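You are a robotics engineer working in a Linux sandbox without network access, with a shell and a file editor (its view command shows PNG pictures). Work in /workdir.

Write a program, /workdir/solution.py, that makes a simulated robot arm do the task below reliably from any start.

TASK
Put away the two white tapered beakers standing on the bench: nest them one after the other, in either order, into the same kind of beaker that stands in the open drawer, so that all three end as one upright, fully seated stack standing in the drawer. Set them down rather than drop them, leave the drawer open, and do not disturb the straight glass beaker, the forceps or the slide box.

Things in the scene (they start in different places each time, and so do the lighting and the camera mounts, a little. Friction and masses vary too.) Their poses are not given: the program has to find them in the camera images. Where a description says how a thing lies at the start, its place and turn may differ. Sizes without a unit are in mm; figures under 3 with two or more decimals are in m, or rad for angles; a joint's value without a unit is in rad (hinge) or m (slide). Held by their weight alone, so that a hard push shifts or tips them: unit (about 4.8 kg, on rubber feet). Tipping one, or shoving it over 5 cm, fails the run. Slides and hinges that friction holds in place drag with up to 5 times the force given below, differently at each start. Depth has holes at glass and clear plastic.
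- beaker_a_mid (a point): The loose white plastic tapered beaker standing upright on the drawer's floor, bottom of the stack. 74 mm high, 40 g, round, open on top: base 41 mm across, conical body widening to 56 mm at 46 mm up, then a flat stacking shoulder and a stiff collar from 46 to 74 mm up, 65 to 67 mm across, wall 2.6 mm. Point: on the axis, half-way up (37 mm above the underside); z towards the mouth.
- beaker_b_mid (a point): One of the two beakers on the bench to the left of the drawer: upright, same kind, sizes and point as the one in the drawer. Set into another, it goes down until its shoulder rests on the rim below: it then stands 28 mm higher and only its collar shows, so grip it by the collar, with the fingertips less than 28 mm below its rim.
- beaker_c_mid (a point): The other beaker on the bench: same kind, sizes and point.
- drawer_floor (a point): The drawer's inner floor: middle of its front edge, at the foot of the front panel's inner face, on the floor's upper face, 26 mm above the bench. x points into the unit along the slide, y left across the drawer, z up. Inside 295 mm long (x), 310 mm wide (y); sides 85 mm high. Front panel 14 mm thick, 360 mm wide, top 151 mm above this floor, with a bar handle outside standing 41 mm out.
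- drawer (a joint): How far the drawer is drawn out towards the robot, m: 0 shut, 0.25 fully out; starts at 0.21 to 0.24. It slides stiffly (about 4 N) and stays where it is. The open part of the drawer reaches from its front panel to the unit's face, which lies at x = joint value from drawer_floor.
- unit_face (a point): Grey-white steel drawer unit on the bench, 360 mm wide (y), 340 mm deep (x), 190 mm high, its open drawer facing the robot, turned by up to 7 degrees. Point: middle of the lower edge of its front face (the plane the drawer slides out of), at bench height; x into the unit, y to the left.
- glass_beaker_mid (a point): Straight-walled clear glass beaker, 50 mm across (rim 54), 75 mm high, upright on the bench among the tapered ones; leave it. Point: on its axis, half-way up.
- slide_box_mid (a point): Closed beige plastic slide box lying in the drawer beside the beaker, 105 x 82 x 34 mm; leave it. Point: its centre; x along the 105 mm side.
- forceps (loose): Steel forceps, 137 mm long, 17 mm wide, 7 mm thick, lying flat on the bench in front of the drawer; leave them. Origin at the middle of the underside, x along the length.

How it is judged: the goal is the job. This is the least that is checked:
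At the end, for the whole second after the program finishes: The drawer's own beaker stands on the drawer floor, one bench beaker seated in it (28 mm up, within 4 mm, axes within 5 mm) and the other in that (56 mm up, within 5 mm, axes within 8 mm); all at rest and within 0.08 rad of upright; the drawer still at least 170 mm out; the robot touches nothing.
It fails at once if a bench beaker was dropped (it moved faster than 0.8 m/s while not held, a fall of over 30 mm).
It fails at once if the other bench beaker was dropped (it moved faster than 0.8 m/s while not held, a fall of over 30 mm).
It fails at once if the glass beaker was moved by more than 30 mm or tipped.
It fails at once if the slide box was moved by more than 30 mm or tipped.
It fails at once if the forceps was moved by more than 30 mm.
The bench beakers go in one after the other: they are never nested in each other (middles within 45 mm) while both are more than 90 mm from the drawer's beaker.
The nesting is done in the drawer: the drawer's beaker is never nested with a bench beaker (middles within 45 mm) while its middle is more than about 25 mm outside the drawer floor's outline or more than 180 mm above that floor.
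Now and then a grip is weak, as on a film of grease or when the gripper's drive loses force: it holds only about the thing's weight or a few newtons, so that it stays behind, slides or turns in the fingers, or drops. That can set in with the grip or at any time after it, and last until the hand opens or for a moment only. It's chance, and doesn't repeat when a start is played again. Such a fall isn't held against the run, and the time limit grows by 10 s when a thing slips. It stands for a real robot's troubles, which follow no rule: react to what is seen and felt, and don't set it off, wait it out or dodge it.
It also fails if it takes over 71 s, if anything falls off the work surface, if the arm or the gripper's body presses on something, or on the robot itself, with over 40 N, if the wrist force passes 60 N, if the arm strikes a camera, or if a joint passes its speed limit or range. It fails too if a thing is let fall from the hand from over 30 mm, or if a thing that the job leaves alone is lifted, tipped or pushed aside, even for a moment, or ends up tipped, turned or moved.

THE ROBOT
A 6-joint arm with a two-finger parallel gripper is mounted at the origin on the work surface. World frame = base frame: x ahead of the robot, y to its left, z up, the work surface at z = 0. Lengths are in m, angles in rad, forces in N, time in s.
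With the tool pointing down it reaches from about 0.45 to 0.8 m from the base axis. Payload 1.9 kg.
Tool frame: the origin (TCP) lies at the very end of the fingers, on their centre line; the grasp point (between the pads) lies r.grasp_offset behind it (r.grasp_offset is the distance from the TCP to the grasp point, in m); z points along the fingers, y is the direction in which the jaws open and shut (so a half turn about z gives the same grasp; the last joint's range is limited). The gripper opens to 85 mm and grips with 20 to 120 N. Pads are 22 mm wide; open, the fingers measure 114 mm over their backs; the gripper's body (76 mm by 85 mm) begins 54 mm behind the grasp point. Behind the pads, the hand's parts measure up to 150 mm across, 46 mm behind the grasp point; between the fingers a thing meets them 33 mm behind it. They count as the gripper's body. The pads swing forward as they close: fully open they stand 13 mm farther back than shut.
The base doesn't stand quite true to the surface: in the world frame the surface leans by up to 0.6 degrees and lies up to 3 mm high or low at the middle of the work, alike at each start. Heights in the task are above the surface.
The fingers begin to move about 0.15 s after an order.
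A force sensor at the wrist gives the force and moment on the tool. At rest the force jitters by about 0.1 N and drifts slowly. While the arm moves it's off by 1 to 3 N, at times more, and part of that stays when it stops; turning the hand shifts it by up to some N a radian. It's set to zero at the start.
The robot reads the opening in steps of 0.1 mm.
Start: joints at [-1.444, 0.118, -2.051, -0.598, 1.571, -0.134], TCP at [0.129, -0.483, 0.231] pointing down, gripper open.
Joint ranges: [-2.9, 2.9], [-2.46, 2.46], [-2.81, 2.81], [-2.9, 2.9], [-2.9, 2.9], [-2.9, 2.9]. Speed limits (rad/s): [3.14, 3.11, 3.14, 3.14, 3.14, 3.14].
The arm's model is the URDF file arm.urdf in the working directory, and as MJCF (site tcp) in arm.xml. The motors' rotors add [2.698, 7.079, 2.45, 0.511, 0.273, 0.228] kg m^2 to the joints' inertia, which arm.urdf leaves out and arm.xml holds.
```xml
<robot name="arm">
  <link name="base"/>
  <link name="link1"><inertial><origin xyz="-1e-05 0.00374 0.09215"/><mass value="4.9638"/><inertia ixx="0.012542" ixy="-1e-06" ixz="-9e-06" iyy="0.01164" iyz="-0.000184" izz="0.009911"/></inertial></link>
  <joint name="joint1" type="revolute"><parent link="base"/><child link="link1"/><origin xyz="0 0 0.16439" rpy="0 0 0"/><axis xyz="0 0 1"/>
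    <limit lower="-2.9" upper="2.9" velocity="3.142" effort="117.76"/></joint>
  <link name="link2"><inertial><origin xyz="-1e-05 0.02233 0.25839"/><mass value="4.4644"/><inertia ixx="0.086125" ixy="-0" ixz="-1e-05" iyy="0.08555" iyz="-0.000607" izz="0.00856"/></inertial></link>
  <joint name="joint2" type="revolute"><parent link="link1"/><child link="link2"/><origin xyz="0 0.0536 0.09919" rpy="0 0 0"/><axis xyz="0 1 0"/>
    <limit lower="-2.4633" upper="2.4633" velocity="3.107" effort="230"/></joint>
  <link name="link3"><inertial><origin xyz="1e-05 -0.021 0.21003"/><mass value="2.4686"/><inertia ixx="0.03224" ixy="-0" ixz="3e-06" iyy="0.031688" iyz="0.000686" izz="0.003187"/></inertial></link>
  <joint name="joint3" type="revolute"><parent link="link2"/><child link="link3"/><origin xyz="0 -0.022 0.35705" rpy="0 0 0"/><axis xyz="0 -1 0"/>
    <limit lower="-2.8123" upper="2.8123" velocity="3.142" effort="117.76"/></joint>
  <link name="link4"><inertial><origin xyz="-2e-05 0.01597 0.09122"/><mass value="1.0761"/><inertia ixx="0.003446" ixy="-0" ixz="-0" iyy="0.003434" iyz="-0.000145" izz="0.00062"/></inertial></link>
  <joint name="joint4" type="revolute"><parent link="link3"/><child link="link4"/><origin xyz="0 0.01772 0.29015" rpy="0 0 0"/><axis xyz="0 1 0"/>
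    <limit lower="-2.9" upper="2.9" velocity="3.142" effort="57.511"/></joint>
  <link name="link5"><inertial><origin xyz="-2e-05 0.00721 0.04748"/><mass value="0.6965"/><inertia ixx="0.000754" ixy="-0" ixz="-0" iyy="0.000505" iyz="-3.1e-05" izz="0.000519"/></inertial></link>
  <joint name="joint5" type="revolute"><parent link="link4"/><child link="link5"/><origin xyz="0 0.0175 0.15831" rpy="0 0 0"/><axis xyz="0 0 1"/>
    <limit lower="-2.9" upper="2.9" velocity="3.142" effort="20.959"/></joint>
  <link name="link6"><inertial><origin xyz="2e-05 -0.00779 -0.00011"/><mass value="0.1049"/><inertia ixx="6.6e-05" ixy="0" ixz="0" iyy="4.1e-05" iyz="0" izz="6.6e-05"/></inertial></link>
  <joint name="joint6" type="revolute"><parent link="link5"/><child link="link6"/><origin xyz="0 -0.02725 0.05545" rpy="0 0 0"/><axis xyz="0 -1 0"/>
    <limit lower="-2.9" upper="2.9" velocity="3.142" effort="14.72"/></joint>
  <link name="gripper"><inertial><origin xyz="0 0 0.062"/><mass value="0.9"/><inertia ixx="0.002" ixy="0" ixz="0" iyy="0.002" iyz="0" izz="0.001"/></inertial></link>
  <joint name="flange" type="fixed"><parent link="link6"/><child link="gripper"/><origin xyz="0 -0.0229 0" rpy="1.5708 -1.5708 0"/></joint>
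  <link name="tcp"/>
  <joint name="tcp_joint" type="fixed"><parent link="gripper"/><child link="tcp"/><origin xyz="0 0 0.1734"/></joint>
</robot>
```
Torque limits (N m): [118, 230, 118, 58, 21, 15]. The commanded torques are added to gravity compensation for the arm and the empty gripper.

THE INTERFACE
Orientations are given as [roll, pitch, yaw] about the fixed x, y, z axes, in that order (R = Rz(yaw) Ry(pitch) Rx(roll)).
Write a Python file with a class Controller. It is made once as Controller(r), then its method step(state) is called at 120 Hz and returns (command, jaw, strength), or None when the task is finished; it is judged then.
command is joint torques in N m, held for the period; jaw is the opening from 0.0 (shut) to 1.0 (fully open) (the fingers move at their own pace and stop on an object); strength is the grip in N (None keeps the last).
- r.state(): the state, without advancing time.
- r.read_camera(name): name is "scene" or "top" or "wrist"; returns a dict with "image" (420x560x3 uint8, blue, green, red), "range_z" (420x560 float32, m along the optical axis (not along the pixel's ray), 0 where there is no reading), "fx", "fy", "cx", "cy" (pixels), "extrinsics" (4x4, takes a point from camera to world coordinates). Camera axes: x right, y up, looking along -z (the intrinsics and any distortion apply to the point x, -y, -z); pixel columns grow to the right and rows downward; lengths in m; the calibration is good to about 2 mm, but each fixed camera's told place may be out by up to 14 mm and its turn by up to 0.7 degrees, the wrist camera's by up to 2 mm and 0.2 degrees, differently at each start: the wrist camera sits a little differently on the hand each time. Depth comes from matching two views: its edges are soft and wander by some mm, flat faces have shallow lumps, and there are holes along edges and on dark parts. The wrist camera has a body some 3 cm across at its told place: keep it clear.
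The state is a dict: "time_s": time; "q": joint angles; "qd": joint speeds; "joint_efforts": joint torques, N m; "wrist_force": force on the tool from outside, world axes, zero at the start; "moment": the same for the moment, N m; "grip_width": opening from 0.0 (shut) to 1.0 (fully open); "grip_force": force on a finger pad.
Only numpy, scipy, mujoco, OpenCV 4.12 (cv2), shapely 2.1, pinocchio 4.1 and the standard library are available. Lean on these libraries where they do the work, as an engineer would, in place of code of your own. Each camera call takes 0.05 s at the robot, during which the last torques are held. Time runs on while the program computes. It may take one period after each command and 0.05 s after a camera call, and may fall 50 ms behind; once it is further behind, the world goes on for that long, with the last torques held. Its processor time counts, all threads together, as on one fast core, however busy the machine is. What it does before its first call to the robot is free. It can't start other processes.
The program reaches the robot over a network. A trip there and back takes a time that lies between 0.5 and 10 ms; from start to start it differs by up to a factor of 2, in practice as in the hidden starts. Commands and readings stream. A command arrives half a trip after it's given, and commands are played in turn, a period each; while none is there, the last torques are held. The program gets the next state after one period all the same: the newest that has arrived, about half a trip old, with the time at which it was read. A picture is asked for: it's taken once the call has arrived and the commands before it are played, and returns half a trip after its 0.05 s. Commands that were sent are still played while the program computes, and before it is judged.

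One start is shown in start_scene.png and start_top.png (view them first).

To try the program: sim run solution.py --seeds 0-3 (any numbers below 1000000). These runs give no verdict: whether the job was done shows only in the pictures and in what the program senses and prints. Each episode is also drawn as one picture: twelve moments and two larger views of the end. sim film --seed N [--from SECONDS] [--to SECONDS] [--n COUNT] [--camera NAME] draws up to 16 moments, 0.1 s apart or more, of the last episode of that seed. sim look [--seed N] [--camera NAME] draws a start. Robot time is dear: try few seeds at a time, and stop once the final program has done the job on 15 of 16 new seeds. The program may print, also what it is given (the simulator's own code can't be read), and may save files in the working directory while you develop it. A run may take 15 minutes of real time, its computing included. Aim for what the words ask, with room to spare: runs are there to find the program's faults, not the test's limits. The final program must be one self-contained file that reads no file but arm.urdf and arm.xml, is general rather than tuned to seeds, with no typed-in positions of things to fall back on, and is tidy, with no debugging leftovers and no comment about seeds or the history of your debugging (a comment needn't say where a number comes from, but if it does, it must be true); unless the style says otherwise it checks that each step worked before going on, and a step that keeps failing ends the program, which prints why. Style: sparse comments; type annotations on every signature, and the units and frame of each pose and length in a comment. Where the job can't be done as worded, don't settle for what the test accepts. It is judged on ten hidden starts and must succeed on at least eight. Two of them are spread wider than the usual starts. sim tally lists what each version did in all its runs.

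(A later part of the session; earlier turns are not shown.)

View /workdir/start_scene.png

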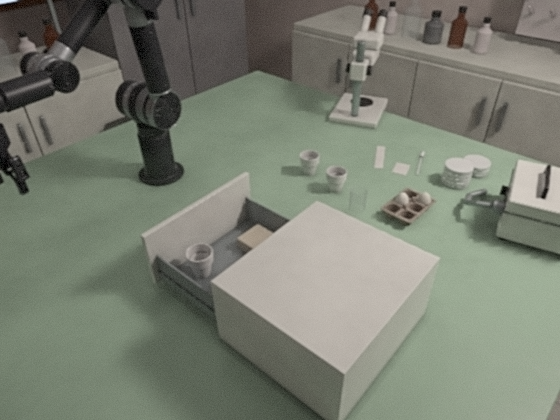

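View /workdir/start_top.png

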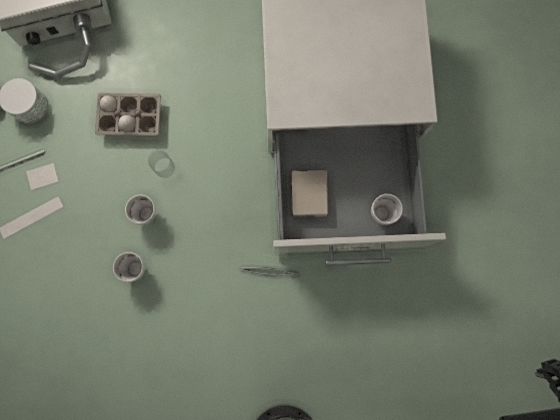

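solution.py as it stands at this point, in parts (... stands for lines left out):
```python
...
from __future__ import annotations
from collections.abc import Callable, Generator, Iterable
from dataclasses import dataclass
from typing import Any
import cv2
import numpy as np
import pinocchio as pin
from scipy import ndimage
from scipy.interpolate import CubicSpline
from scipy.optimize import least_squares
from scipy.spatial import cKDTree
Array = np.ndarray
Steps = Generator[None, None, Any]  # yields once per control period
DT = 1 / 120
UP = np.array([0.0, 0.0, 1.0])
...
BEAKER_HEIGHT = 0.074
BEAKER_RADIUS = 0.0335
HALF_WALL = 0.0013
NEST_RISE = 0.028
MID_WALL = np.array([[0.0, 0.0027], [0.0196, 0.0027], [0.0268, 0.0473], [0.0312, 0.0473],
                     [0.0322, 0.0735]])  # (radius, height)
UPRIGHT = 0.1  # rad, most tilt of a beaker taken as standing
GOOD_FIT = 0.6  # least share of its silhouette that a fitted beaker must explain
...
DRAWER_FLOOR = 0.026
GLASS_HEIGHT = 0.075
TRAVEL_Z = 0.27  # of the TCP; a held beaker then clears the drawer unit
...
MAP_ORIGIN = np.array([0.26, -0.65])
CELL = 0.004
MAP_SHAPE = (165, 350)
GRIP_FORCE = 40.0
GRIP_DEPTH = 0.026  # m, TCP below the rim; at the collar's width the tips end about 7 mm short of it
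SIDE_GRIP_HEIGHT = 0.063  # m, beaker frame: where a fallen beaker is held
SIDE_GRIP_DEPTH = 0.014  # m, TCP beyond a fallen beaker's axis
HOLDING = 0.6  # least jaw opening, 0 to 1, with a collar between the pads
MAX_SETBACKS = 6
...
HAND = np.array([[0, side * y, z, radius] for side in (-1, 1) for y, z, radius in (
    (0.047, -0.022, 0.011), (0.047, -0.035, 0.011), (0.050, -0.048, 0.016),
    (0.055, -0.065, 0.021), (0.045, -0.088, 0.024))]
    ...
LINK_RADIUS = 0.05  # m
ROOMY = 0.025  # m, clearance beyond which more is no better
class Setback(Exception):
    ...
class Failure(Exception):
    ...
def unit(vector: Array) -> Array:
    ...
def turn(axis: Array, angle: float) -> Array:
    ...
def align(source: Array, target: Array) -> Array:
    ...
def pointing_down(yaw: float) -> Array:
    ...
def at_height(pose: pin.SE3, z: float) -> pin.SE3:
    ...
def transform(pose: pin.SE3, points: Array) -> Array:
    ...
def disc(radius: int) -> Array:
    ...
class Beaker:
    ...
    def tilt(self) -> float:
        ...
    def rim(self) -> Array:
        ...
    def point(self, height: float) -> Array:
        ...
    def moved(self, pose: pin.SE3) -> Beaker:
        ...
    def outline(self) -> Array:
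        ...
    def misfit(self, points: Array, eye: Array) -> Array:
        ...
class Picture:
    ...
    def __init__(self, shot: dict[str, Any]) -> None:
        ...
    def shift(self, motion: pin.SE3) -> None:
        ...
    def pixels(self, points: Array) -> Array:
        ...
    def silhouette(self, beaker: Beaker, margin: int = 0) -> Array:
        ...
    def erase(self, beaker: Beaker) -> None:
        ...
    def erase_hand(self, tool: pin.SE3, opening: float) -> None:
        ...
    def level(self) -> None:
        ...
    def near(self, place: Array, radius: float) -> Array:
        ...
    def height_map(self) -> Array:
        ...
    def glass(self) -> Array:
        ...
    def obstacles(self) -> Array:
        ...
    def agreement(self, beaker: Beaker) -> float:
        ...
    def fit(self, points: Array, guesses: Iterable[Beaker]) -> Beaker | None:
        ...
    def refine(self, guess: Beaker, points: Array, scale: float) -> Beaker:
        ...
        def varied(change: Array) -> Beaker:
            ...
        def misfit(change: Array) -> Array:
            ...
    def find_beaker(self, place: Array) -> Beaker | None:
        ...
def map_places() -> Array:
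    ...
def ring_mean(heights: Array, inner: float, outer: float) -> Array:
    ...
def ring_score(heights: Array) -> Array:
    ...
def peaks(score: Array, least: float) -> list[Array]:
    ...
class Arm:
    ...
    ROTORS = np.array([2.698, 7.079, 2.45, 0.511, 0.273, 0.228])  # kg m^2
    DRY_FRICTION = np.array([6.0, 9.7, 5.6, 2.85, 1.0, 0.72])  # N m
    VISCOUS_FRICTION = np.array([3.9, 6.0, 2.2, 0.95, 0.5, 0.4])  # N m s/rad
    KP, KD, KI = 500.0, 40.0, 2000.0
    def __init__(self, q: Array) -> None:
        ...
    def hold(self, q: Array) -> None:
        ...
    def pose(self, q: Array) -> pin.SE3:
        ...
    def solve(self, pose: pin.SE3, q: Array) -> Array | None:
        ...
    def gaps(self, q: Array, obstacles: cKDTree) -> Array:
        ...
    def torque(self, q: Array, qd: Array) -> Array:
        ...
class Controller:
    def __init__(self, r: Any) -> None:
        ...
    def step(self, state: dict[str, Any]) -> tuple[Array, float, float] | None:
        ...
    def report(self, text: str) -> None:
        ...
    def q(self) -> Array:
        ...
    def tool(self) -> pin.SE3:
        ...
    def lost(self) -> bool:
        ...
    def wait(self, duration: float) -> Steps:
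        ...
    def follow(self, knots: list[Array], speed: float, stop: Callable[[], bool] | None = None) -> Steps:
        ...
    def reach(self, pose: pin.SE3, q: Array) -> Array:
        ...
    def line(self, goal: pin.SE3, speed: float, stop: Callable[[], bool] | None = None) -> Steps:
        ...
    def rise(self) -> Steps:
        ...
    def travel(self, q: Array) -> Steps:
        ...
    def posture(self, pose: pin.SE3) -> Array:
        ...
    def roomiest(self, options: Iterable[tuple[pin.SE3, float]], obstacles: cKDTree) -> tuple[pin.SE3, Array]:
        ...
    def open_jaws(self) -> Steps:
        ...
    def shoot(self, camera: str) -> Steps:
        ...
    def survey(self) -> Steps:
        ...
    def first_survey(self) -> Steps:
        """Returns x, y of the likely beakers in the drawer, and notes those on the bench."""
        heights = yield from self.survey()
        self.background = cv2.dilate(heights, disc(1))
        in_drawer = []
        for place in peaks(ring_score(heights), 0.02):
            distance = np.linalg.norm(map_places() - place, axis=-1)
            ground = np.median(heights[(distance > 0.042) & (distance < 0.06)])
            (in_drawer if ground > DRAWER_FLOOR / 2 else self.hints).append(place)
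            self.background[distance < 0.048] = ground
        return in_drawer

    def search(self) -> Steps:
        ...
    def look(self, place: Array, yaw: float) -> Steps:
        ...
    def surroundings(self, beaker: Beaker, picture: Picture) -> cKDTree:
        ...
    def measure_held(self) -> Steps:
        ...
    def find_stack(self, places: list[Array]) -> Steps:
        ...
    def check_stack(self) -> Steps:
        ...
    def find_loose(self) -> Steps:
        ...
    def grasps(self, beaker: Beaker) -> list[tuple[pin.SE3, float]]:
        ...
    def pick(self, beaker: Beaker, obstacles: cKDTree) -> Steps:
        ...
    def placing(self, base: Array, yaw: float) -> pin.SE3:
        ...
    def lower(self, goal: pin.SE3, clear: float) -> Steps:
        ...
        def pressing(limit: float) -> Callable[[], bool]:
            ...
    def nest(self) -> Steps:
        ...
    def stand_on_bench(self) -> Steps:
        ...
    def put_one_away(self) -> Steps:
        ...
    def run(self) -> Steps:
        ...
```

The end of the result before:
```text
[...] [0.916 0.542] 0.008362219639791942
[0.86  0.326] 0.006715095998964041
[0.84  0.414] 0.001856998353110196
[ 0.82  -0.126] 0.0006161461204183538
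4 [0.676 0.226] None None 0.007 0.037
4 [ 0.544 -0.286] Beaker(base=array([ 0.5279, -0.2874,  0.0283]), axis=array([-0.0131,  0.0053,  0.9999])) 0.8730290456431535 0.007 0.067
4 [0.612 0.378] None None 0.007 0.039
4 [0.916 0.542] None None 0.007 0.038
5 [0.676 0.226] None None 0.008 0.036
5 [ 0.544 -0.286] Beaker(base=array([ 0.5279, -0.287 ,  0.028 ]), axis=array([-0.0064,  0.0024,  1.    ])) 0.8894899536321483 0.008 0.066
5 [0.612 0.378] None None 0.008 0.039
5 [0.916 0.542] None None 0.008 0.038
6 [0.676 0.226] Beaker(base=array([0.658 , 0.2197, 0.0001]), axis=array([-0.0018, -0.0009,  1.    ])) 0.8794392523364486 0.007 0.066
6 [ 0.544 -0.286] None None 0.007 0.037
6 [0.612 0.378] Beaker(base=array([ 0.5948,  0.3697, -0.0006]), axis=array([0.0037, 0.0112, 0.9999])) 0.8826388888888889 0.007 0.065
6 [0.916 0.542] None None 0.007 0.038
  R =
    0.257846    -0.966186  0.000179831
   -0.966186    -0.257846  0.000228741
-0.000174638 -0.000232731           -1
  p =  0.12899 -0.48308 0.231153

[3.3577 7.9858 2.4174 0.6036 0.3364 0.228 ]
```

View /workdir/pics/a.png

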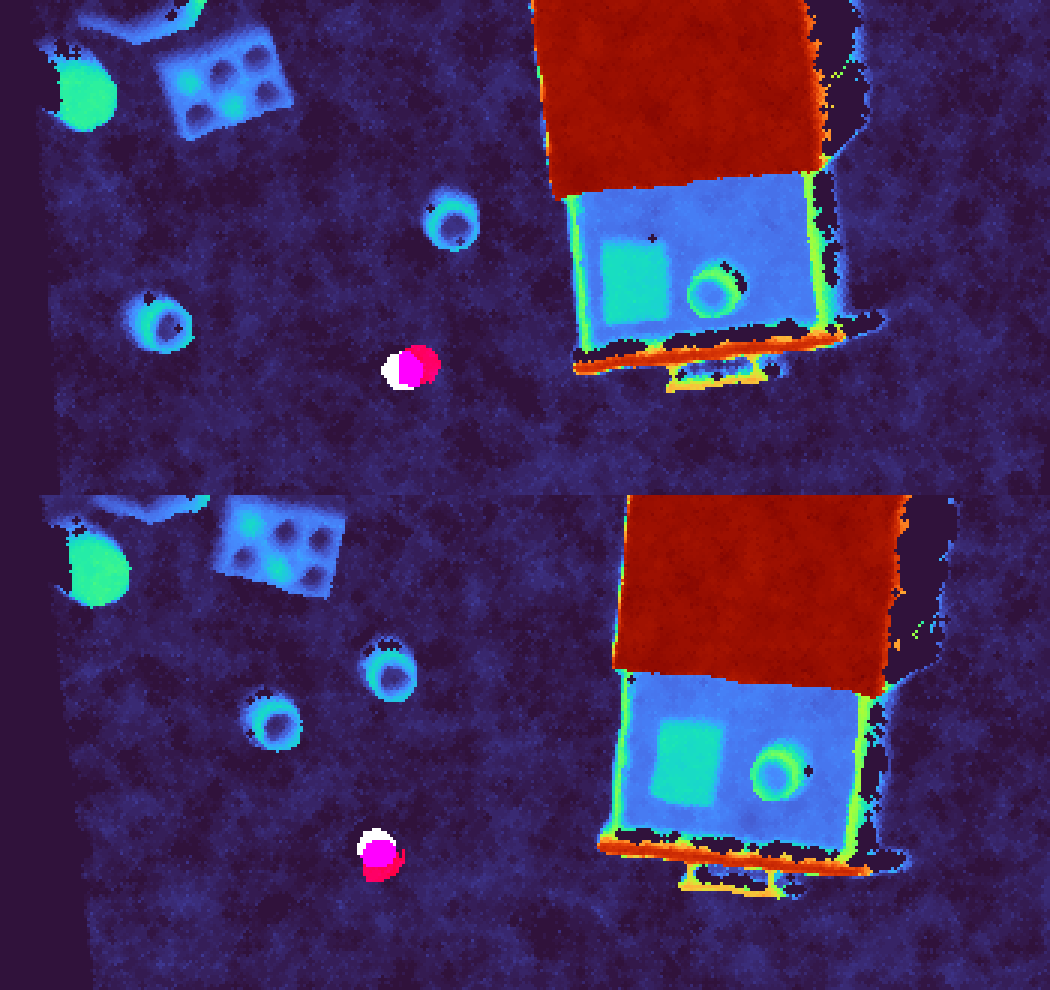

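```bash
cd /workdir; sed -i 's/peaks(ring_score(heights), 0.02)/peaks(ring_score(heights), 0.013)/' solution.py
cat > devtail.py <<'E'

import pickle, time, traceback
np.set_printoptions(precision=4,suppress=True,linewidth=170)
Base=Controller
class Rec:
    def __init__(s,r,c): s.r,s.c=r,c
    def state(s): return s.r.state()
    def read_camera(s,n):
        d=s.r.read_camera(n); s.c.pics.append((n,dict(d),dict(s.c.state))); return d
class Controller(Base):
    def __init__(s,r):
        s.pics=[];s.log=[]; super().__init__(Rec(r,s))
    def step(s,st):
        try: o=super().step(st)
        except Exception: print(traceback.format_exc()); o=None
        s.log.append(np.r_[st['time_s'],s.arm.q,st['q'],st['wrist_force'],st['grip_width'],st['grip_force'],s.jaw,s.resting])
        if o is None or (st['time_s']>70 and not hasattr(s,'dumped')):
            s.dumped=1;f=f'data/r{int(time.time()*10)}.pk';print(f);pickle.dump((s.pics,np.array(s.log)),open(f,'wb'))
        return o
    def look(s,p,y):
        b,pic=yield from super().look(p,y); s.report(f'look {p[:2]} -> {b} {b and round(pic.agreement(b),2)}'); return b,pic
    def measure_held(s):
        ok=yield from super().measure_held(); s.report(f'held {ok} {s.held} w={s.state["grip_width"]*85:.1f} f={s.state["grip_force"]:.1f}'); return ok
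    def roomiest(s,o,ob):
        r=super().roomiest(o,ob); s.report(f'room rpy {pin.rpy.matrixToRpy(r[0].rotation)} gap {s.arm.gaps(s.arm.solve(r[0],r[1]),ob).min():.3f}'); return r
    def lower(s,g,c):
        ok=yield from super().lower(g,c); s.report(f'lower {ok} err {s.tool.translation-g.translation}'); return ok
E
cat solution.py devtail.py > dev.py; sim run dev.py --seeds 0-1
```

```text
seed 0: ran (24.54 s, 0.26 s of it while the program computed)
  peaks (forces smoothed over 0.04 s; joint_speed as a share of its limit): {'wrist_N': 21.74, 'joint_speed': 0.64}
  printed:
      1.9 s  look [0.6   0.014] -> Beaker(base=array([0.5873, 0.0121, 0.0257]), axis=array([0.0087, 0.0078, 0.9999])) 0.91
      2.8 s  look [0.676  0.1807] -> Beaker(base=array([ 0.6756,  0.1805, -0.0014]), axis=array([-0.0032, -0.0035,  1.    ])) 0.89
      2.8 s  room rpy [ 3.1416 -0.      1.2217] gap 0.026
      6.6 s  held True Beaker(base=array([-0.0004,  0.0009,  0.0479]), axis=array([ 0.0148,  0.0035, -0.9999])) w=64.7 f=44.3
      7.8 s  room rpy [ 3.138  -0.0148  0.    ] gap 0.035
      8.9 s  held True Beaker(base=array([-0.0004,  0.0007,  0.0478]), axis=array([ 0.0153,  0.0076, -0.9999])) w=64.7 f=44.3
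     11.4 s  lower True err [ 0.0003 -0.0001  0.0006]
     12.8 s  look [0.588  0.0127] -> Beaker(base=array([0.5877, 0.0129, 0.0538]), axis=array([0.0012, 0.0048, 1.    ])) 0.92
     14.1 s  look [0.376  0.3047] -> Beaker(base=array([ 0.3706,  0.2999, -0.0015]), axis=array([0.0016, 0.0139, 0.9999])) 0.9
     14.1 s  room rpy [ 3.1416 -0.      0.    ] gap 0.058
     16.9 s  held True Beaker(base=array([-0.0001,  0.0013,  0.0474]), axis=array([ 0.0127, -0.0011, -0.9999])) w=63.9 f=44.3
     18.1 s  room rpy [-3.1405 -0.0127 -0.    ] gap 0.050
     19.5 s  held True Beaker(base=array([-0.0001,  0.0013,  0.0474]), axis=array([ 0.0137,  0.    , -0.9999])) w=63.9 f=44.3
     21.8 s  lower True err [ 0.0002 -0.      0.0006]
     23.1 s  look [0.5878 0.0132] -> Beaker(base=array([0.5878, 0.0134, 0.0817]), axis=array([0.0042, 0.0042, 1.    ])) 0.94
     23.1 s  both beakers are seated in the drawer
    data/r17992185774.pk
seed 1: ran (25.55 s)
  peaks (forces smoothed over 0.04 s; joint_speed as a share of its limit): {'wrist_N': 21.57, 'joint_speed': 0.47}
  printed:
      1.5 s  look [ 0.528 -0.202] -> Beaker(base=array([ 0.5317, -0.2196,  0.0282]), axis=array([0.001 , 0.0074, 1.    ])) 0.91
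      3.3 s  look [0.4837 0.509 ] -> Beaker(base=array([ 0.4902,  0.5045, -0.0004]), axis=array([-0.0078,  0.0153,  0.9999])) 0.9
      3.3 s  room rpy [ 3.1416 -0.      0.    ] gap 0.059
      6.1 s  held True Beaker(base=array([ 0.0002, -0.0006,  0.0492]), axis=array([ 0.0053, -0.0012, -1.    ])) w=65.1 f=44.3
      7.3 s  room rpy [-3.1404 -0.0053 -0.    ] gap 0.027
     10.0 s  held True Beaker(base=array([-0.0002, -0.0004,  0.0491]), axis=array([ 0.0116, -0.0063, -0.9999])) w=65.1 f=44.4
     12.6 s  lower True err [ 0.0003 -0.0001 -0.0002]
     14.0 s  look [ 0.5317 -0.219 ] -> Beaker(base=array([ 0.5312, -0.2191,  0.0563]), axis=array([0.0135, 0.0028, 0.9999])) 0.92
     15.2 s  look [0.6197 0.125 ] -> Beaker(base=array([0.6221, 0.1224, 0.0007]), axis=array([-0.0105,  0.0134,  0.9999])) 0.9
     15.2 s  room rpy [ 3.1416 -0.      0.    ] gap 0.060
     18.0 s  held True Beaker(base=array([-0.0002, -0.0005,  0.0486]), axis=array([ 0.0099, -0.0024, -0.9999])) w=63.8 f=46.1
     19.2 s  room rpy [-3.1392 -0.0099 -0.    ] gap 0.045
     20.5 s  held True Beaker(base=array([-0.0001, -0.0006,  0.0486]), axis=array([ 0.0097, -0.0029, -0.9999])) w=63.8 f=46.1
     22.9 s  lower True err [ 0.0003 -0.     -0.0002]
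     24.2 s  look [ 0.5322 -0.2189] -> Beaker(base=array([ 0.5322, -0.219 ,  0.0843]), axis=array([0.001 , 0.0003, 1.    ])) 0.93
     24.2 s  both beakers are seated in the drawer
    data/r17992185802.pk
seed 0 drawn, picture: /workdir/pics/film_4_0.png
seed 1 drawn, picture: /workdir/pics/film_4_1.png
2 run
```

View /workdir/pics/film_4_0.png

```bash
cd /workdir; cat > lg.py <<'E'
import pickle,sys,numpy as np,cv2
from solution import *
np.set_printoptions(precision=1,suppress=True,linewidth=170)
P,L=pickle.load(open(sys.argv[1],'rb'));a=Arm(np.zeros(6))
t0,t1,k=float(sys.argv[2]),float(sys.argv[3]),int(sys.argv[4])
for l in L[(L[:,0]>t0)&(L[:,0]<t1)][::k]:
    p=a.pose(l[7:13]).translation;print(f'{l[0]:.2f}',p*1e3,(a.pose(l[1:7]).translation-p)*1e3,l[13:16],f'{l[16]*85:.1f} {l[17]:.1f}',l[18:])
I=[d['image'] for n,d,s in P];I+=[I[0]*0]*(-len(I)%4)
cv2.imwrite('pics/a.png',cv2.resize(np.vstack([np.hstack(I[i:i+4]) for i in range(0,len(I),4)]),None,fx=.8,fy=.8))
E
python lg.py data/r17992185774.pk 4 12.5 6
```

View /workdir/pics/a.png

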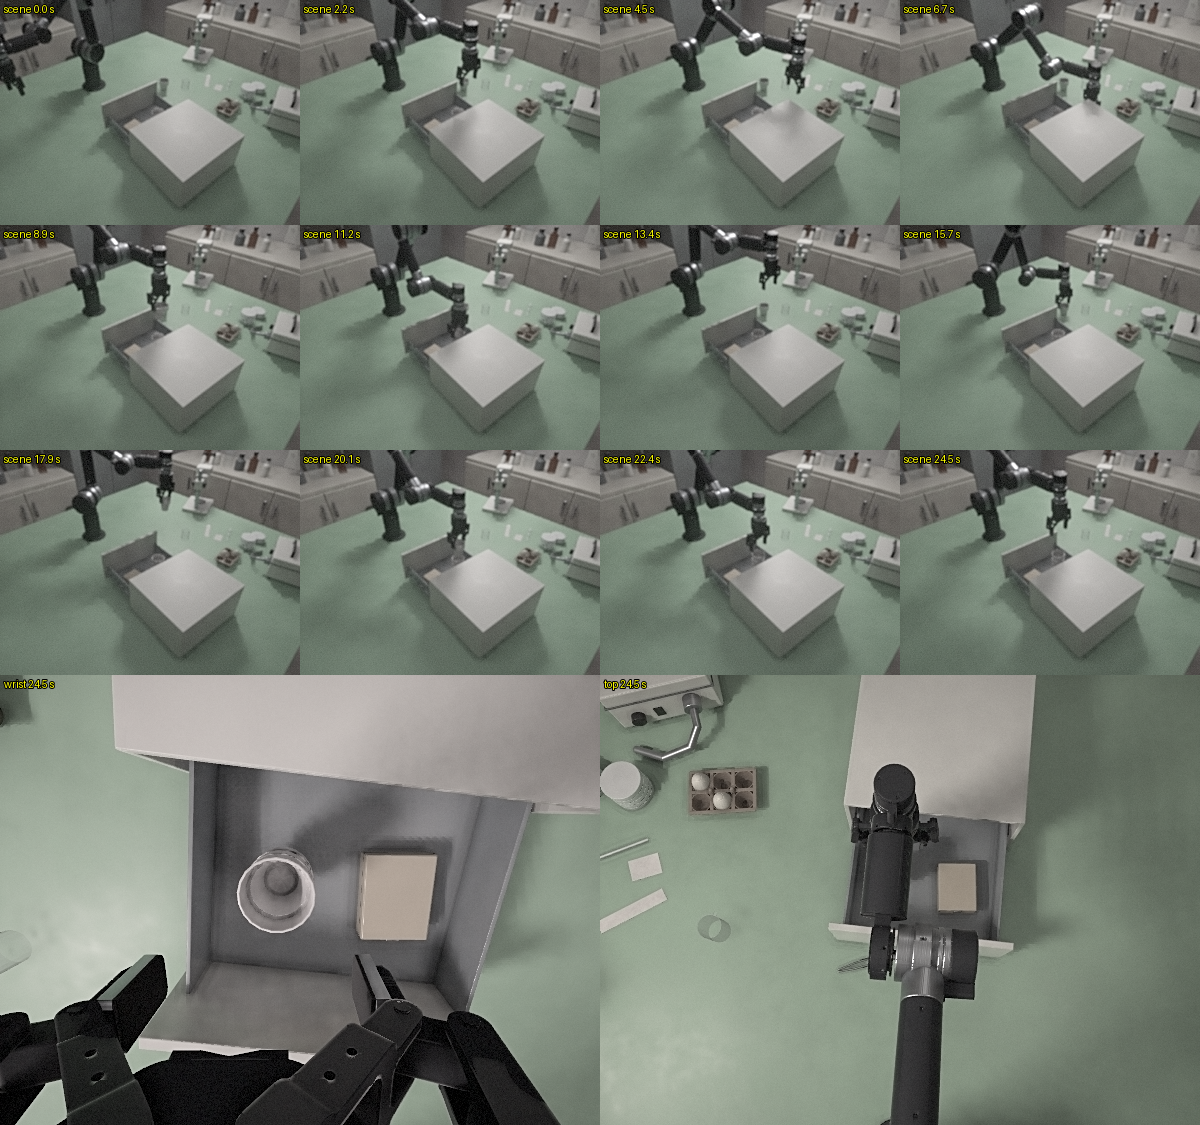

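```text
4.01 [675.4 180.3 269.9] [-0.   0.1  0.1] [ -8.2 -14.8  -0. ] 85.0 0.0 [1. 0.]
4.06 [675.4 180.3 269.9] [-0.   0.1  0.1] [ -8.2 -15.    0.2] 85.0 0.0 [1. 0.]
4.11 [675.4 180.3 269.9] [-0.   0.1  0.1] [ -8.2 -14.9  -0. ] 85.0 0.0 [1. 0.]
4.16 [675.4 180.3 269.8] [-0.   0.1  0. ] [ -8.2 -15.4   0.5] 85.0 0.0 [1. 0.]
4.21 [675.4 180.3 268.2] [ 0.   0.1 -0.1] [ -7.8 -15.2   1.3] 85.0 0.0 [1. 0.]
4.26 [675.3 180.3 263.6] [ 0.1  0.1 -0.2] [ -7.9 -15.7   1.9] 85.0 0.0 [1. 0.]
4.31 [675.3 180.3 255.4] [ 0.1  0.1 -0.1] [ -8.1 -15.    1.1] 85.0 0.0 [1. 0.]
4.36 [675.3 180.3 243.5] [ 0.1  0.1 -0.1] [ -8.3 -15.2   0.8] 85.0 0.0 [1. 0.]
4.41 [675.3 180.3 228.5] [ 0.1  0.1 -0.1] [ -8.9 -14.2   1.4] 85.0 0.0 [1. 0.]
4.46 [675.3 180.3 210.7] [ 0.1  0.1 -0. ] [ -7.4 -14.5   0. ] 85.0 0.0 [1. 0.]
4.51 [675.3 180.3 191.3] [0.1 0.1 0. ] [ -7.7 -15.   -0.2] 85.0 0.0 [1. 0.]
4.56 [675.3 180.3 171.4] [0.1 0.1 0. ] [ -7.5 -14.   -0.9] 85.0 0.0 [1. 0.]
4.61 [675.4 180.3 152. ] [0.  0.1 0. ] [ -7.8 -14.8  -0.5] 85.0 0.0 [1. 0.]
4.66 [675.4 180.3 134.2] [0.  0.1 0. ] [ -7.6 -15.7  -1.2] 85.0 0.0 [1. 0.]
4.71 [675.4 180.3 118.9] [0.  0.1 0. ] [ -8.4 -15.8  -0.8] 85.0 0.0 [1. 0.]
4.76 [675.4 180.3 107. ] [0.  0.1 0. ] [ -8.3 -15.6  -1.2] 85.0 0.0 [1. 0.]
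4.81 [675.4 180.3  98.6] [ 0.   0.1 -0. ] [ -8.3 -15.6  -1.6] 85.0 0.0 [1. 0.]
4.86 [675.4 180.3  93.8] [-0.   0.1 -0.1] [ -7.9 -15.5  -1.3] 85.0 0.0 [1. 0.]
4.91 [675.4 180.3  92. ] [-0.   0.1 -0.1] [ -7.9 -15.2  -0.9] 85.0 0.0 [1. 0.]
4.96 [675.5 180.3  91.8] [-0.1  0.1 -0.2] [ -8.1 -15.    0. ] 85.0 0.0 [1. 0.]
5.01 [675.5 180.3  91.7] [-0.1  0.1 -0.3] [ -8.  -15.1   0.5] 85.0 0.0 [1. 0.]
5.06 [675.4 180.3  90.8] [-0.   0.1 -0.2] [ -8.1 -15.3   0.3] 85.0 0.0 [1. 0.]
5.11 [675.4 180.3  88.6] [ 0.   0.1 -0.1] [ -8.6 -15.2   0.3] 85.0 0.0 [1. 0.]
5.16 [675.3 180.3  85.2] [0.1 0.1 0. ] [ -8.9 -15.6  -0.2] 85.0 0.0 [1. 0.]
5.21 [675.3 180.3  80.6] [0.1 0.1 0.1] [ -8.1 -15.7   0.1] 85.0 0.0 [1. 0.]
5.26 [675.3 180.3  75.2] [0.1 0.1 0. ] [ -7.9 -15.6   0.5] 85.0 0.0 [1. 0.]
5.31 [675.3 180.3  69.3] [0.1 0.1 0. ] [ -7.8 -15.6  -0.5] 85.0 0.0 [1. 0.]
5.36 [675.4 180.3  63.3] [0.  0.1 0.1] [ -8.2 -15.    0.2] 85.0 0.0 [1. 0.]
5.41 [675.4 180.3  57.9] [0.  0.1 0.1] [ -8.5 -14.7  -0.8] 85.0 0.0 [1. 0.]
5.46 [675.4 180.3  53.3] [0.  0.1 0. ] [ -8.5 -15.3  -0.2] 85.0 0.0 [1. 0.]
5.51 [675.4 180.3  49.9] [0.  0.1 0. ] [ -8.3 -15.4  -0.3] 85.0 0.0 [1. 0.]
5.56 [675.4 180.3  47.8] [-0.   0.1 -0. ] [ -8.  -15.1  -0.1] 85.0 0.0 [1. 0.]
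5.61 [675.5 180.3  46.9] [-0.1  0.1 -0.1] [ -8.1 -15.   -0.2] 85.0 0.0 [1. 0.]
5.66 [675.5 180.3  46.8] [-0.1  0.  -0.1] [ -8.1 -15.1  -0.1] 85.0 0.0 [1. 0.]
5.71 [675.5 180.3  46.8] [-0.1  0.  -0.1] [ -8.2 -15.1  -0.1] 85.0 0.0 [0. 0.]
5.76 [675.5 180.3  46.8] [-0.1  0.  -0.1] [ -8.1 -15.1  -0.1] 85.0 0.0 [0. 0.]
5.81 [675.5 180.3  46.8] [-0.1  0.  -0.1] [ -8.1 -14.9  -0. ] 85.0 0.0 [0. 0.]
5.86 [675.5 180.3  46.8] [-0.1  0.  -0.1] [ -8.1 -15.   -0.1] 81.6 0.0 [0. 0.]
5.91 [675.5 180.3  46.8] [-0.1  0.  -0.1] [ -8.1 -15.    0. ] 75.1 0.0 [0. 0.]
5.96 [675.5 180.3  46.8] [-0.1  0.  -0.1] [ -8.2 -15.   -0.1] 68.3 0.0 [0. 0.]
6.01 [675.9 180.4  47.3] [-0.5 -0.  -0.7] [ -5.8 -13.8  26. ] 64.7 46.3 [0. 0.]
6.06 [675.9 180.4  47.3] [-0.5 -0.  -0.7] [ -6.7 -14.   20.3] 64.7 45.5 [0. 0.]
6.11 [675.9 180.4  47.3] [-0.5 -0.  -0.7] [ -6.7 -14.2  20.2] 64.7 45.6 [0. 0.]
6.16 [675.9 180.4  47.3] [-0.5 -0.  -0.7] [ -6.6 -14.2  20.1] 64.7 45.6 [0. 0.]
6.21 [675.9 180.4  47.3] [-0.5 -0.  -0.7] [ -6.7 -14.3  20. ] 64.7 45.6 [0. 0.]
6.26 [675.9 180.4  47.3] [-0.5 -0.  -0.7] [ -6.6 -14.2  20.1] 64.7 45.6 [0. 0.]
6.31 [675.7 180.4  47.5] [-0.3  0.  -0.3] [ -8.8 -15.4  -2. ] 64.7 44.3 [0. 0.]
6.36 [675.6 180.3  50.7] [-0.2  0.  -0.1] [ -8.1 -15.2  -1.5] 64.7 44.3 [0. 0.]
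6.41 [675.5 180.3  55.5] [-0.1  0.  -0.1] [ -8.3 -15.1   0.2] 64.7 44.3 [0. 0.]
6.46 [675.4 180.3  58.3] [-0.   0.1 -0. ] [ -8.2 -15.1   0.8] 64.7 44.3 [0. 0.]
6.51 [675.3 180.3  58.3] [0.1 0.1 0.3] [ -8.6 -15.2  -1.4] 64.7 44.3 [0. 0.]
6.56 [675.3 180.3  58.3] [0.1 0.1 0.3] [ -8.5 -15.4  -1.1] 64.7 44.3 [0. 0.]
6.61 [675.3 180.3  58.4] [0.1 0.1 0.2] [ -8.2 -15.   -0.6] 64.7 44.3 [0. 1.]
6.71 [675.3 180.3  58.4] [0.1 0.1 0.3] [ -8.2 -15.   -0.7] 64.7 44.3 [0. 0.]
6.76 [675.3 180.3  59. ] [0.1 0.1 0.3] [ -8.4 -15.2  -1. ] 64.7 44.3 [0. 0.]
6.81 [675.3 180.3  61.2] [0.1 0.1 0.3] [ -8.1 -15.5  -1.4] 64.7 44.3 [0. 0.]
6.86 [675.4 180.3  65.4] [-0.   0.1  0.2] [ -7.9 -15.2  -1. ] 64.7 44.3 [0. 0.]
6.91 [675.4 180.3  71.8] [-0.1  0.1  0.1] [ -8.7 -14.8  -1. ] 64.7 44.3 [0. 0.]
6.96 [675.5 180.3  80.5] [-0.1  0.1  0. ] [ -8.5 -15.4  -1.2] 64.7 44.3 [0. 0.]
7.01 [675.5 180.3  91.5] [-0.1  0.1  0. ] [ -8.3 -15.3  -1. ] 64.7 44.3 [0. 0.]
7.06 [675.5 180.3 104.6] [-0.1  0.1  0. ] [ -8.4 -15.3  -0.8] 64.7 44.3 [0. 0.]
7.11 [675.5 180.3 119.5] [-0.1  0.1 -0. ] [ -8.4 -14.6  -0.6] 64.7 44.3 [0. 0.]
7.16 [675.4 180.3 135.7] [-0.1  0.1 -0. ] [ -7.7 -13.9   0.5] 64.7 44.3 [0. 0.]
7.21 [675.4 180.3 152.8] [-0.   0.1 -0. ] [ -8.5 -14.9  -0.4] 64.7 44.3 [0. 0.]
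7.26 [675.4 180.3 170.3] [-0.   0.1 -0. ] [ -8.4 -14.4  -0.8] 64.7 44.3 [0. 0.]
7.31 [675.4 180.3 187.6] [-0.   0.1  0. ] [ -7.9 -14.8  -0.1] 64.7 44.3 [0. 0.]
7.36 [675.4 180.3 204.2] [-0.   0.1 -0. ] [ -7.8 -15.1   0.5] 64.7 44.3 [0. 0.]
7.41 [675.4 180.3 219.5] [-0.   0.1  0. ] [ -8.5 -14.4   0.5] 64.7 44.3 [0. 0.]
7.46 [675.4 180.3 233.2] [0.  0.1 0. ] [ -8.3 -14.2   0.4] 64.7 44.3 [0. 0.]
7.51 [675.4 180.3 244.8] [0.  0.1 0. ] [ -8.4 -14.8   0.2] 64.7 44.3 [0. 0.]
7.56 [675.4 180.3 254.3] [0.  0.1 0. ] [ -7.9 -14.8   0.2] 64.7 44.3 [0. 0.]
7.61 [675.4 180.3 261.3] [0.  0.1 0. ] [ -8.2 -15.1   0. ] 64.7 44.3 [0. 0.]
7.66 [675.4 180.3 266.1] [0.  0.1 0. ] [ -8.3 -15.2   0.3] 64.7 44.3 [0. 0.]
7.71 [675.4 180.3 268.8] [0.  0.1 0. ] [ -8.3 -14.8   0.1] 64.7 44.3 [0. 0.]
7.76 [675.4 180.3 269.8] [0.  0.1 0. ] [ -8.1 -14.9  -0.1] 64.7 44.3 [0. 0.]
7.81 [675.4 180.3 269.9] [0.  0.1 0.1] [ -8.  -15.   -0.9] 64.7 44.3 [0. 0.]
7.86 [675.3 180.2 269.9] [ 0.  -0.1  0.1] [ -7.7 -14.   -0.5] 64.7 44.3 [0. 0.]
7.91 [674.7 178.4 269.9] [ 0.1 -0.2  0.2] [ -7.9 -13.   -0.2] 64.7 44.3 [0. 0.]
7.96 [673.5 174.  270.2] [ 0.1 -0.2  0.2] [ -8.1 -13.2  -0.6] 64.7 44.3 [0. 0.]
8.01 [671.2 166.4 270.8] [ 0.  -0.1  0.2] [ -8.5 -13.6  -0.9] 64.7 44.3 [0. 0.]
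8.06 [667.8 155.7 271.5] [ 0.  -0.1  0.1] [ -8.5 -12.3  -1. ] 64.7 44.3 [0. 0.]
8.11 [663.  142.2 272.2] [-0.  -0.1 -0. ] [ -9.1 -12.5   0.5] 64.7 44.3 [0. 0.]
8.16 [656.8 126.4 272.9] [-0.  -0.1 -0.1] [-10.5 -12.   -0.4] 64.7 44.3 [0. 0.]
8.21 [649.2 109.3 273.3] [-0.1  0.  -0.1] [-11.5 -10.1   0.2] 64.7 44.3 [0. 0.]
8.26 [640.5  91.8 273.5] [-0.1  0.  -0.1] [ -9.2 -11.   -0.6] 64.7 44.3 [0. 0.]
8.31 [631.   74.8 273.4] [-0.1  0.  -0.1] [-10.6 -10.3  -0.6] 64.7 44.3 [0. 0.]
8.36 [621.3  59.1 273. ] [-0.1 -0.  -0.1] [-11.3 -10.8  -0.2] 64.7 44.3 [0. 0.]
8.41 [612.1  45.3 272.4] [-0. -0. -0.] [-10.9  -8.5  -0. ] 64.7 44.3 [0. 0.]
8.46 [603.8  34.  271.7] [-0.  -0.1 -0. ] [-11.7  -7.3  -0.1] 64.7 44.3 [0. 0.]
8.51 [597.   25.3 271. ] [ 0.  -0.1  0. ] [-11.3  -5.5  -0.6] 64.7 44.3 [0. 0.]
8.56 [592.1  19.3 270.5] [ 0.  -0.1  0.1] [-10.8  -6.8  -0.7] 64.7 44.3 [0. 0.]
8.61 [589.1  15.7 270.1] [ 0.1 -0.2  0.1] [-10.6  -6.5  -1.3] 64.7 44.3 [0. 0.]
8.66 [587.7  14.1 269.9] [ 0.1 -0.2  0.1] [-10.3  -5.9  -0.9] 64.7 44.3 [0. 0.]
8.71 [587.5  13.8 269.9] [ 0.1 -0.2  0.1] [-10.   -5.1  -0.6] 64.7 44.3 [0. 0.]
8.76 [587.5  13.8 269.9] [ 0.1 -0.2  0.1] [-9.8 -4.8 -0.5] 64.7 44.3 [0. 0.]
8.81 [587.5  13.8 269.9] [ 0.1 -0.2  0.1] [-9.8 -4.9 -0.5] 64.7 44.3 [0. 0.]
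8.86 [587.5  13.8 269.9] [ 0.1 -0.2  0.1] [-9.8 -4.9 -0.6] 64.7 44.3 [0. 0.]
8.96 [587.5  13.7 269.9] [ 0.1 -0.1  0.1] [-9.8 -5.3 -0.5] 64.7 44.3 [0. 0.]
9.01 [587.4  13.6 269.8] [0.1 0.  0.2] [-9.9 -4.9 -0.3] 64.7 44.3 [0. 0.]
9.06 [587.3  13.6 269.8] [0.2 0.  0.2] [-10.   -4.8  -0.6] 64.7 44.3 [0. 0.]
9.11 [587.3  13.6 269.7] [0.2 0.1 0.3] [-10.   -5.1  -0.5] 64.7 44.3 [0. 0.]
9.16 [587.3  13.6 269.6] [0.2 0.1 0. ] [-9.8 -4.9  0.7] 64.7 44.3 [0. 0.]
9.21 [587.4  13.6 267.3] [ 0.1  0.1 -0.1] [-10.2  -5.4   0.5] 64.7 44.3 [0. 0.]
9.26 [587.4  13.6 261.7] [ 0.1  0.1 -0.1] [-9.7 -5.   1.2] 64.7 44.3 [0. 0.]
9.31 [587.4  13.6 252.8] [ 0.1  0.1 -0. ] [-9.9 -5.5  0.4] 64.7 44.3 [0. 0.]
9.36 [587.4  13.6 240.9] [0.1 0.1 0. ] [-9.7 -4.4  0.5] 64.7 44.3 [0. 0.]
9.41 [587.4  13.6 226.9] [0.1 0.1 0. ] [-10.3  -5.1   1.2] 64.7 44.3 [0. 0.]
9.46 [587.4  13.6 212. ] [0.1 0.1 0.1] [-9.9 -5.4 -0.1] 64.7 44.3 [0. 0.]
9.51 [587.4  13.6 197.4] [0.1 0.1 0.1] [-10.4  -4.8  -1.3] 64.7 44.3 [0. 0.]
9.56 [587.5  13.6 184.5] [0.  0.1 0.1] [-9.4 -5.  -1.7] 64.7 44.3 [0. 0.]
9.61 [587.5  13.6 174.3] [0.  0.1 0. ] [-8.8 -5.3 -0.8] 64.7 44.3 [0. 0.]
9.66 [587.5  13.6 167.3] [0.  0.1 0. ] [-9.4 -5.5 -1.5] 64.7 44.3 [0. 0.]
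9.71 [587.5  13.6 163.7] [ 0.   0.1 -0. ] [-9.9 -5.  -1.9] 64.7 44.3 [0. 0.]
9.76 [587.5  13.6 162.6] [ 0.   0.1 -0.1] [-9.7 -5.1 -0.9] 64.7 44.3 [0. 0.]
9.81 [587.5  13.6 162.6] [-0.   0.1 -0.1] [-9.8 -5.1 -0.5] 64.7 44.3 [0. 0.]
9.86 [587.5  13.6 162.6] [-0.   0.1 -0.1] [-10.   -5.   -0.5] 64.7 44.3 [0. 0.]
9.91 [587.5  13.6 162.5] [ 0.   0.1 -0.1] [-9.8 -4.9 -0.3] 64.7 44.3 [0. 0.]
9.96 [587.4  13.6 161.9] [ 0.1  0.1 -0. ] [-9.9 -5.1 -0.4] 64.7 44.3 [0. 0.]
10.01 [587.4  13.6 160.9] [0.2 0.1 0.1] [-10.1  -4.8  -0.6] 64.7 44.3 [0. 0.]
10.06 [587.4  13.6 159.5] [0.1 0.1 0.1] [-9.7 -4.4 -0.2] 64.7 44.3 [0. 0.]
10.11 [587.4  13.6 157.4] [0.1 0.1 0.1] [-9.7 -5.  -0.2] 64.7 44.3 [0. 0.]
10.16 [587.4  13.6 154.8] [0.1 0.1 0.1] [-9.9 -4.4 -0.6] 64.7 44.3 [0. 0.]
10.21 [587.4  13.6 151.7] [0.1 0.1 0.1] [-10.2  -4.7  -0.4] 64.7 44.3 [0. 0.]
10.26 [587.4  13.6 148. ] [0.1 0.1 0.1] [-10.4  -4.8  -0.6] 64.7 44.3 [0. 0.]
10.31 [587.5  13.6 144. ] [0.  0.1 0. ] [-9.9 -5.3 -0.3] 64.7 44.3 [0. 0.]
10.36 [587.5  13.6 139.7] [0.  0.1 0. ] [-9.8 -5.4 -0.4] 64.7 44.3 [0. 0.]
10.41 [587.5  13.6 135.2] [0.  0.1 0. ] [-10.3  -4.6  -0.3] 64.7 44.3 [0. 0.]
10.46 [587.5  13.6 130.7] [0.  0.1 0. ] [-9.7 -4.7 -0.9] 64.7 44.3 [0. 0.]
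10.51 [587.5  13.6 126.4] [0.  0.1 0. ] [-9.8 -5.2 -0.3] 64.7 44.3 [0. 0.]
10.56 [587.5  13.6 122.2] [0.  0.1 0. ] [-9.7 -5.  -0.5] 64.7 44.3 [0. 0.]
10.61 [587.5  13.6 118.5] [0.  0.1 0. ] [-9.7 -5.4 -0.7] 64.7 44.3 [0. 0.]
10.66 [587.5  13.6 115.1] [ 0.   0.1 -0. ] [-9.3 -5.5 -0.4] 64.7 44.3 [0. 0.]
10.71 [587.5  13.6 112.3] [ 0.   0.1 -0. ] [-9.7 -5.2 -0.3] 64.7 44.3 [0. 0.]
10.76 [587.5  13.6 110.1] [ 0.   0.1 -0. ] [-10.2  -5.2  -0.3] 64.7 44.3 [0. 0.]
10.81 [587.5  13.6 108.4] [ 0.   0.1 -0. ] [-10.   -5.2  -0.6] 64.7 44.3 [0. 0.]
10.86 [587.5  13.6 107.3] [0.  0.1 0. ] [-9.9 -5.  -0.6] 64.7 44.3 [0. 0.]
10.91 [587.5  13.6 106.7] [0.  0.1 0. ] [-9.6 -4.9 -0.6] 64.7 44.3 [0. 0.]
10.96 [587.5  13.6 106.6] [-0.   0.1 -0. ] [-9.7 -4.9 -0.6] 64.7 44.3 [0. 0.]
11.01 [587.5  13.6 106.6] [-0.   0.1 -0. ] [-9.8 -4.8 -0.5] 64.7 44.3 [0. 0.]
11.06 [587.5  13.6 106.6] [-0.   0.1 -0. ] [-9.8 -5.  -0.5] 64.7 44.3 [0. 0.]
11.11 [587.5  13.6 106.6] [-0.   0.1 -0.1] [-10.   -4.8  -0.4] 64.7 44.3 [0. 0.]
11.16 [587.5  13.6 106.3] [ 0.   0.1 -0.1] [-10.   -4.8  -0.4] 64.7 44.3 [0. 0.]
11.21 [587.4  13.6 105.7] [0.1 0.1 0. ] [-10.   -4.7  -0.6] 64.7 44.3 [0. 0.]
11.26 [587.3  13.6 104.8] [0.2 0.1 0.1] [-10.1  -5.2  -0.3] 64.7 44.3 [0. 0.]
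11.31 [587.3  13.6 103.8] [0.2 0.1 0.1] [-10.   -5.1  -0.4] 64.7 44.3 [0. 0.]
11.36 [587.4  13.6 102.6] [0.1 0.1 0.1] [-10.1  -5.    0. ] 64.7 44.3 [0. 0.]
11.41 [587.9  13.5 102.2] [-0.1  0.  -0. ] [-10.4  -5.1   8.8] 64.7 45.1 [1. 0.]
11.46 [587.9  13.5 102.2] [-0.1  0.  -0.1] [-10.4  -5.    6.1] 64.7 44.8 [1. 0.]
11.51 [587.9  13.5 102.2] [-0.1 -0.  -0.1] [-10.6  -4.9   6.2] 64.7 44.8 [1. 0.]
11.56 [587.9  13.5 102.2] [-0.1 -0.  -0. ] [-9.9 -5.1  2.1] 65.3 24.2 [1. 0.]
11.61 [587.8  13.5 102.1] [-0.  -0.   0.1] [-9.8 -4.9  0.2] 71.5 0.0 [1. 0.]
11.66 [587.8  13.5 102.1] [-0.  -0.   0.1] [-9.8 -4.9  0.2] 78.1 0.0 [1. 0.]
11.71 [587.8  13.5 102.1] [-0.  -0.   0.1] [-9.7 -4.8 -0.1] 84.1 0.0 [1. 0.]
11.76 [587.8  13.5 103.2] [ 0.  -0.   0.2] [-9.8 -5.1 -1.2] 85.0 0.0 [1. 0.]
11.81 [587.8  13.5 107.2] [-0.   0.   0.1] [-10.1  -5.1  -1.6] 85.0 0.0 [1. 0.]
11.86 [587.9  13.5 114.9] [-0.1  0.   0.1] [-10.5  -5.5  -1.6] 85.0 0.0 [1. 0.]
11.91 [587.9  13.5 126.5] [-0.1  0.  -0. ] [-9.1 -5.1 -1.2] 85.0 0.0 [1. 0.]
11.96 [587.9  13.5 141.6] [-0.1  0.  -0.1] [-8.9 -5.3 -1.8] 85.0 0.0 [1. 0.]
12.01 [587.9  13.5 159.4] [-0.1  0.  -0.1] [-10.   -5.5  -1.8] 85.0 0.0 [1. 0.]
12.06 [587.9  13.5 178.8] [-0.1 -0.  -0.1] [-9.9 -4.2 -1.2] 85.0 0.0 [1. 0.]
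12.11 [587.8  13.5 198.7] [-0.  -0.  -0.1] [-9.6 -5.2 -0. ] 85.0 0.0 [1. 0.]
12.16 [587.8  13.5 217.8] [-0. -0. -0.] [-9.6 -4.8 -0.4] 85.0 0.0 [1. 0.]
12.21 [587.8  13.5 234.9] [-0. -0.  0.] [-9.7 -5.8  1.3] 85.0 0.0 [1. 0.]
12.26 [587.8  13.5 249. ] [ 0. -0.  0.] [-10.   -3.8   1.2] 85.0 0.0 [1. 0.]
12.31 [587.8  13.5 259.5] [ 0. -0.  0.] [-9.6 -5.   1.3] 85.0 0.0 [1. 0.]
12.36 [587.8  13.5 266.1] [ 0.  -0.   0.1] [-9.5 -4.4  0.8] 85.0 0.0 [1. 0.]
12.41 [587.7  13.5 269.2] [ 0.1 -0.   0.1] [-10.2  -4.7   0.6] 85.0 0.0 [1. 0.]
12.46 [587.7  13.5 269.9] [ 0.1 -0.   0.1] [-9.9 -4.8 -0.2] 85.0 0.0 [1. 0.]
```

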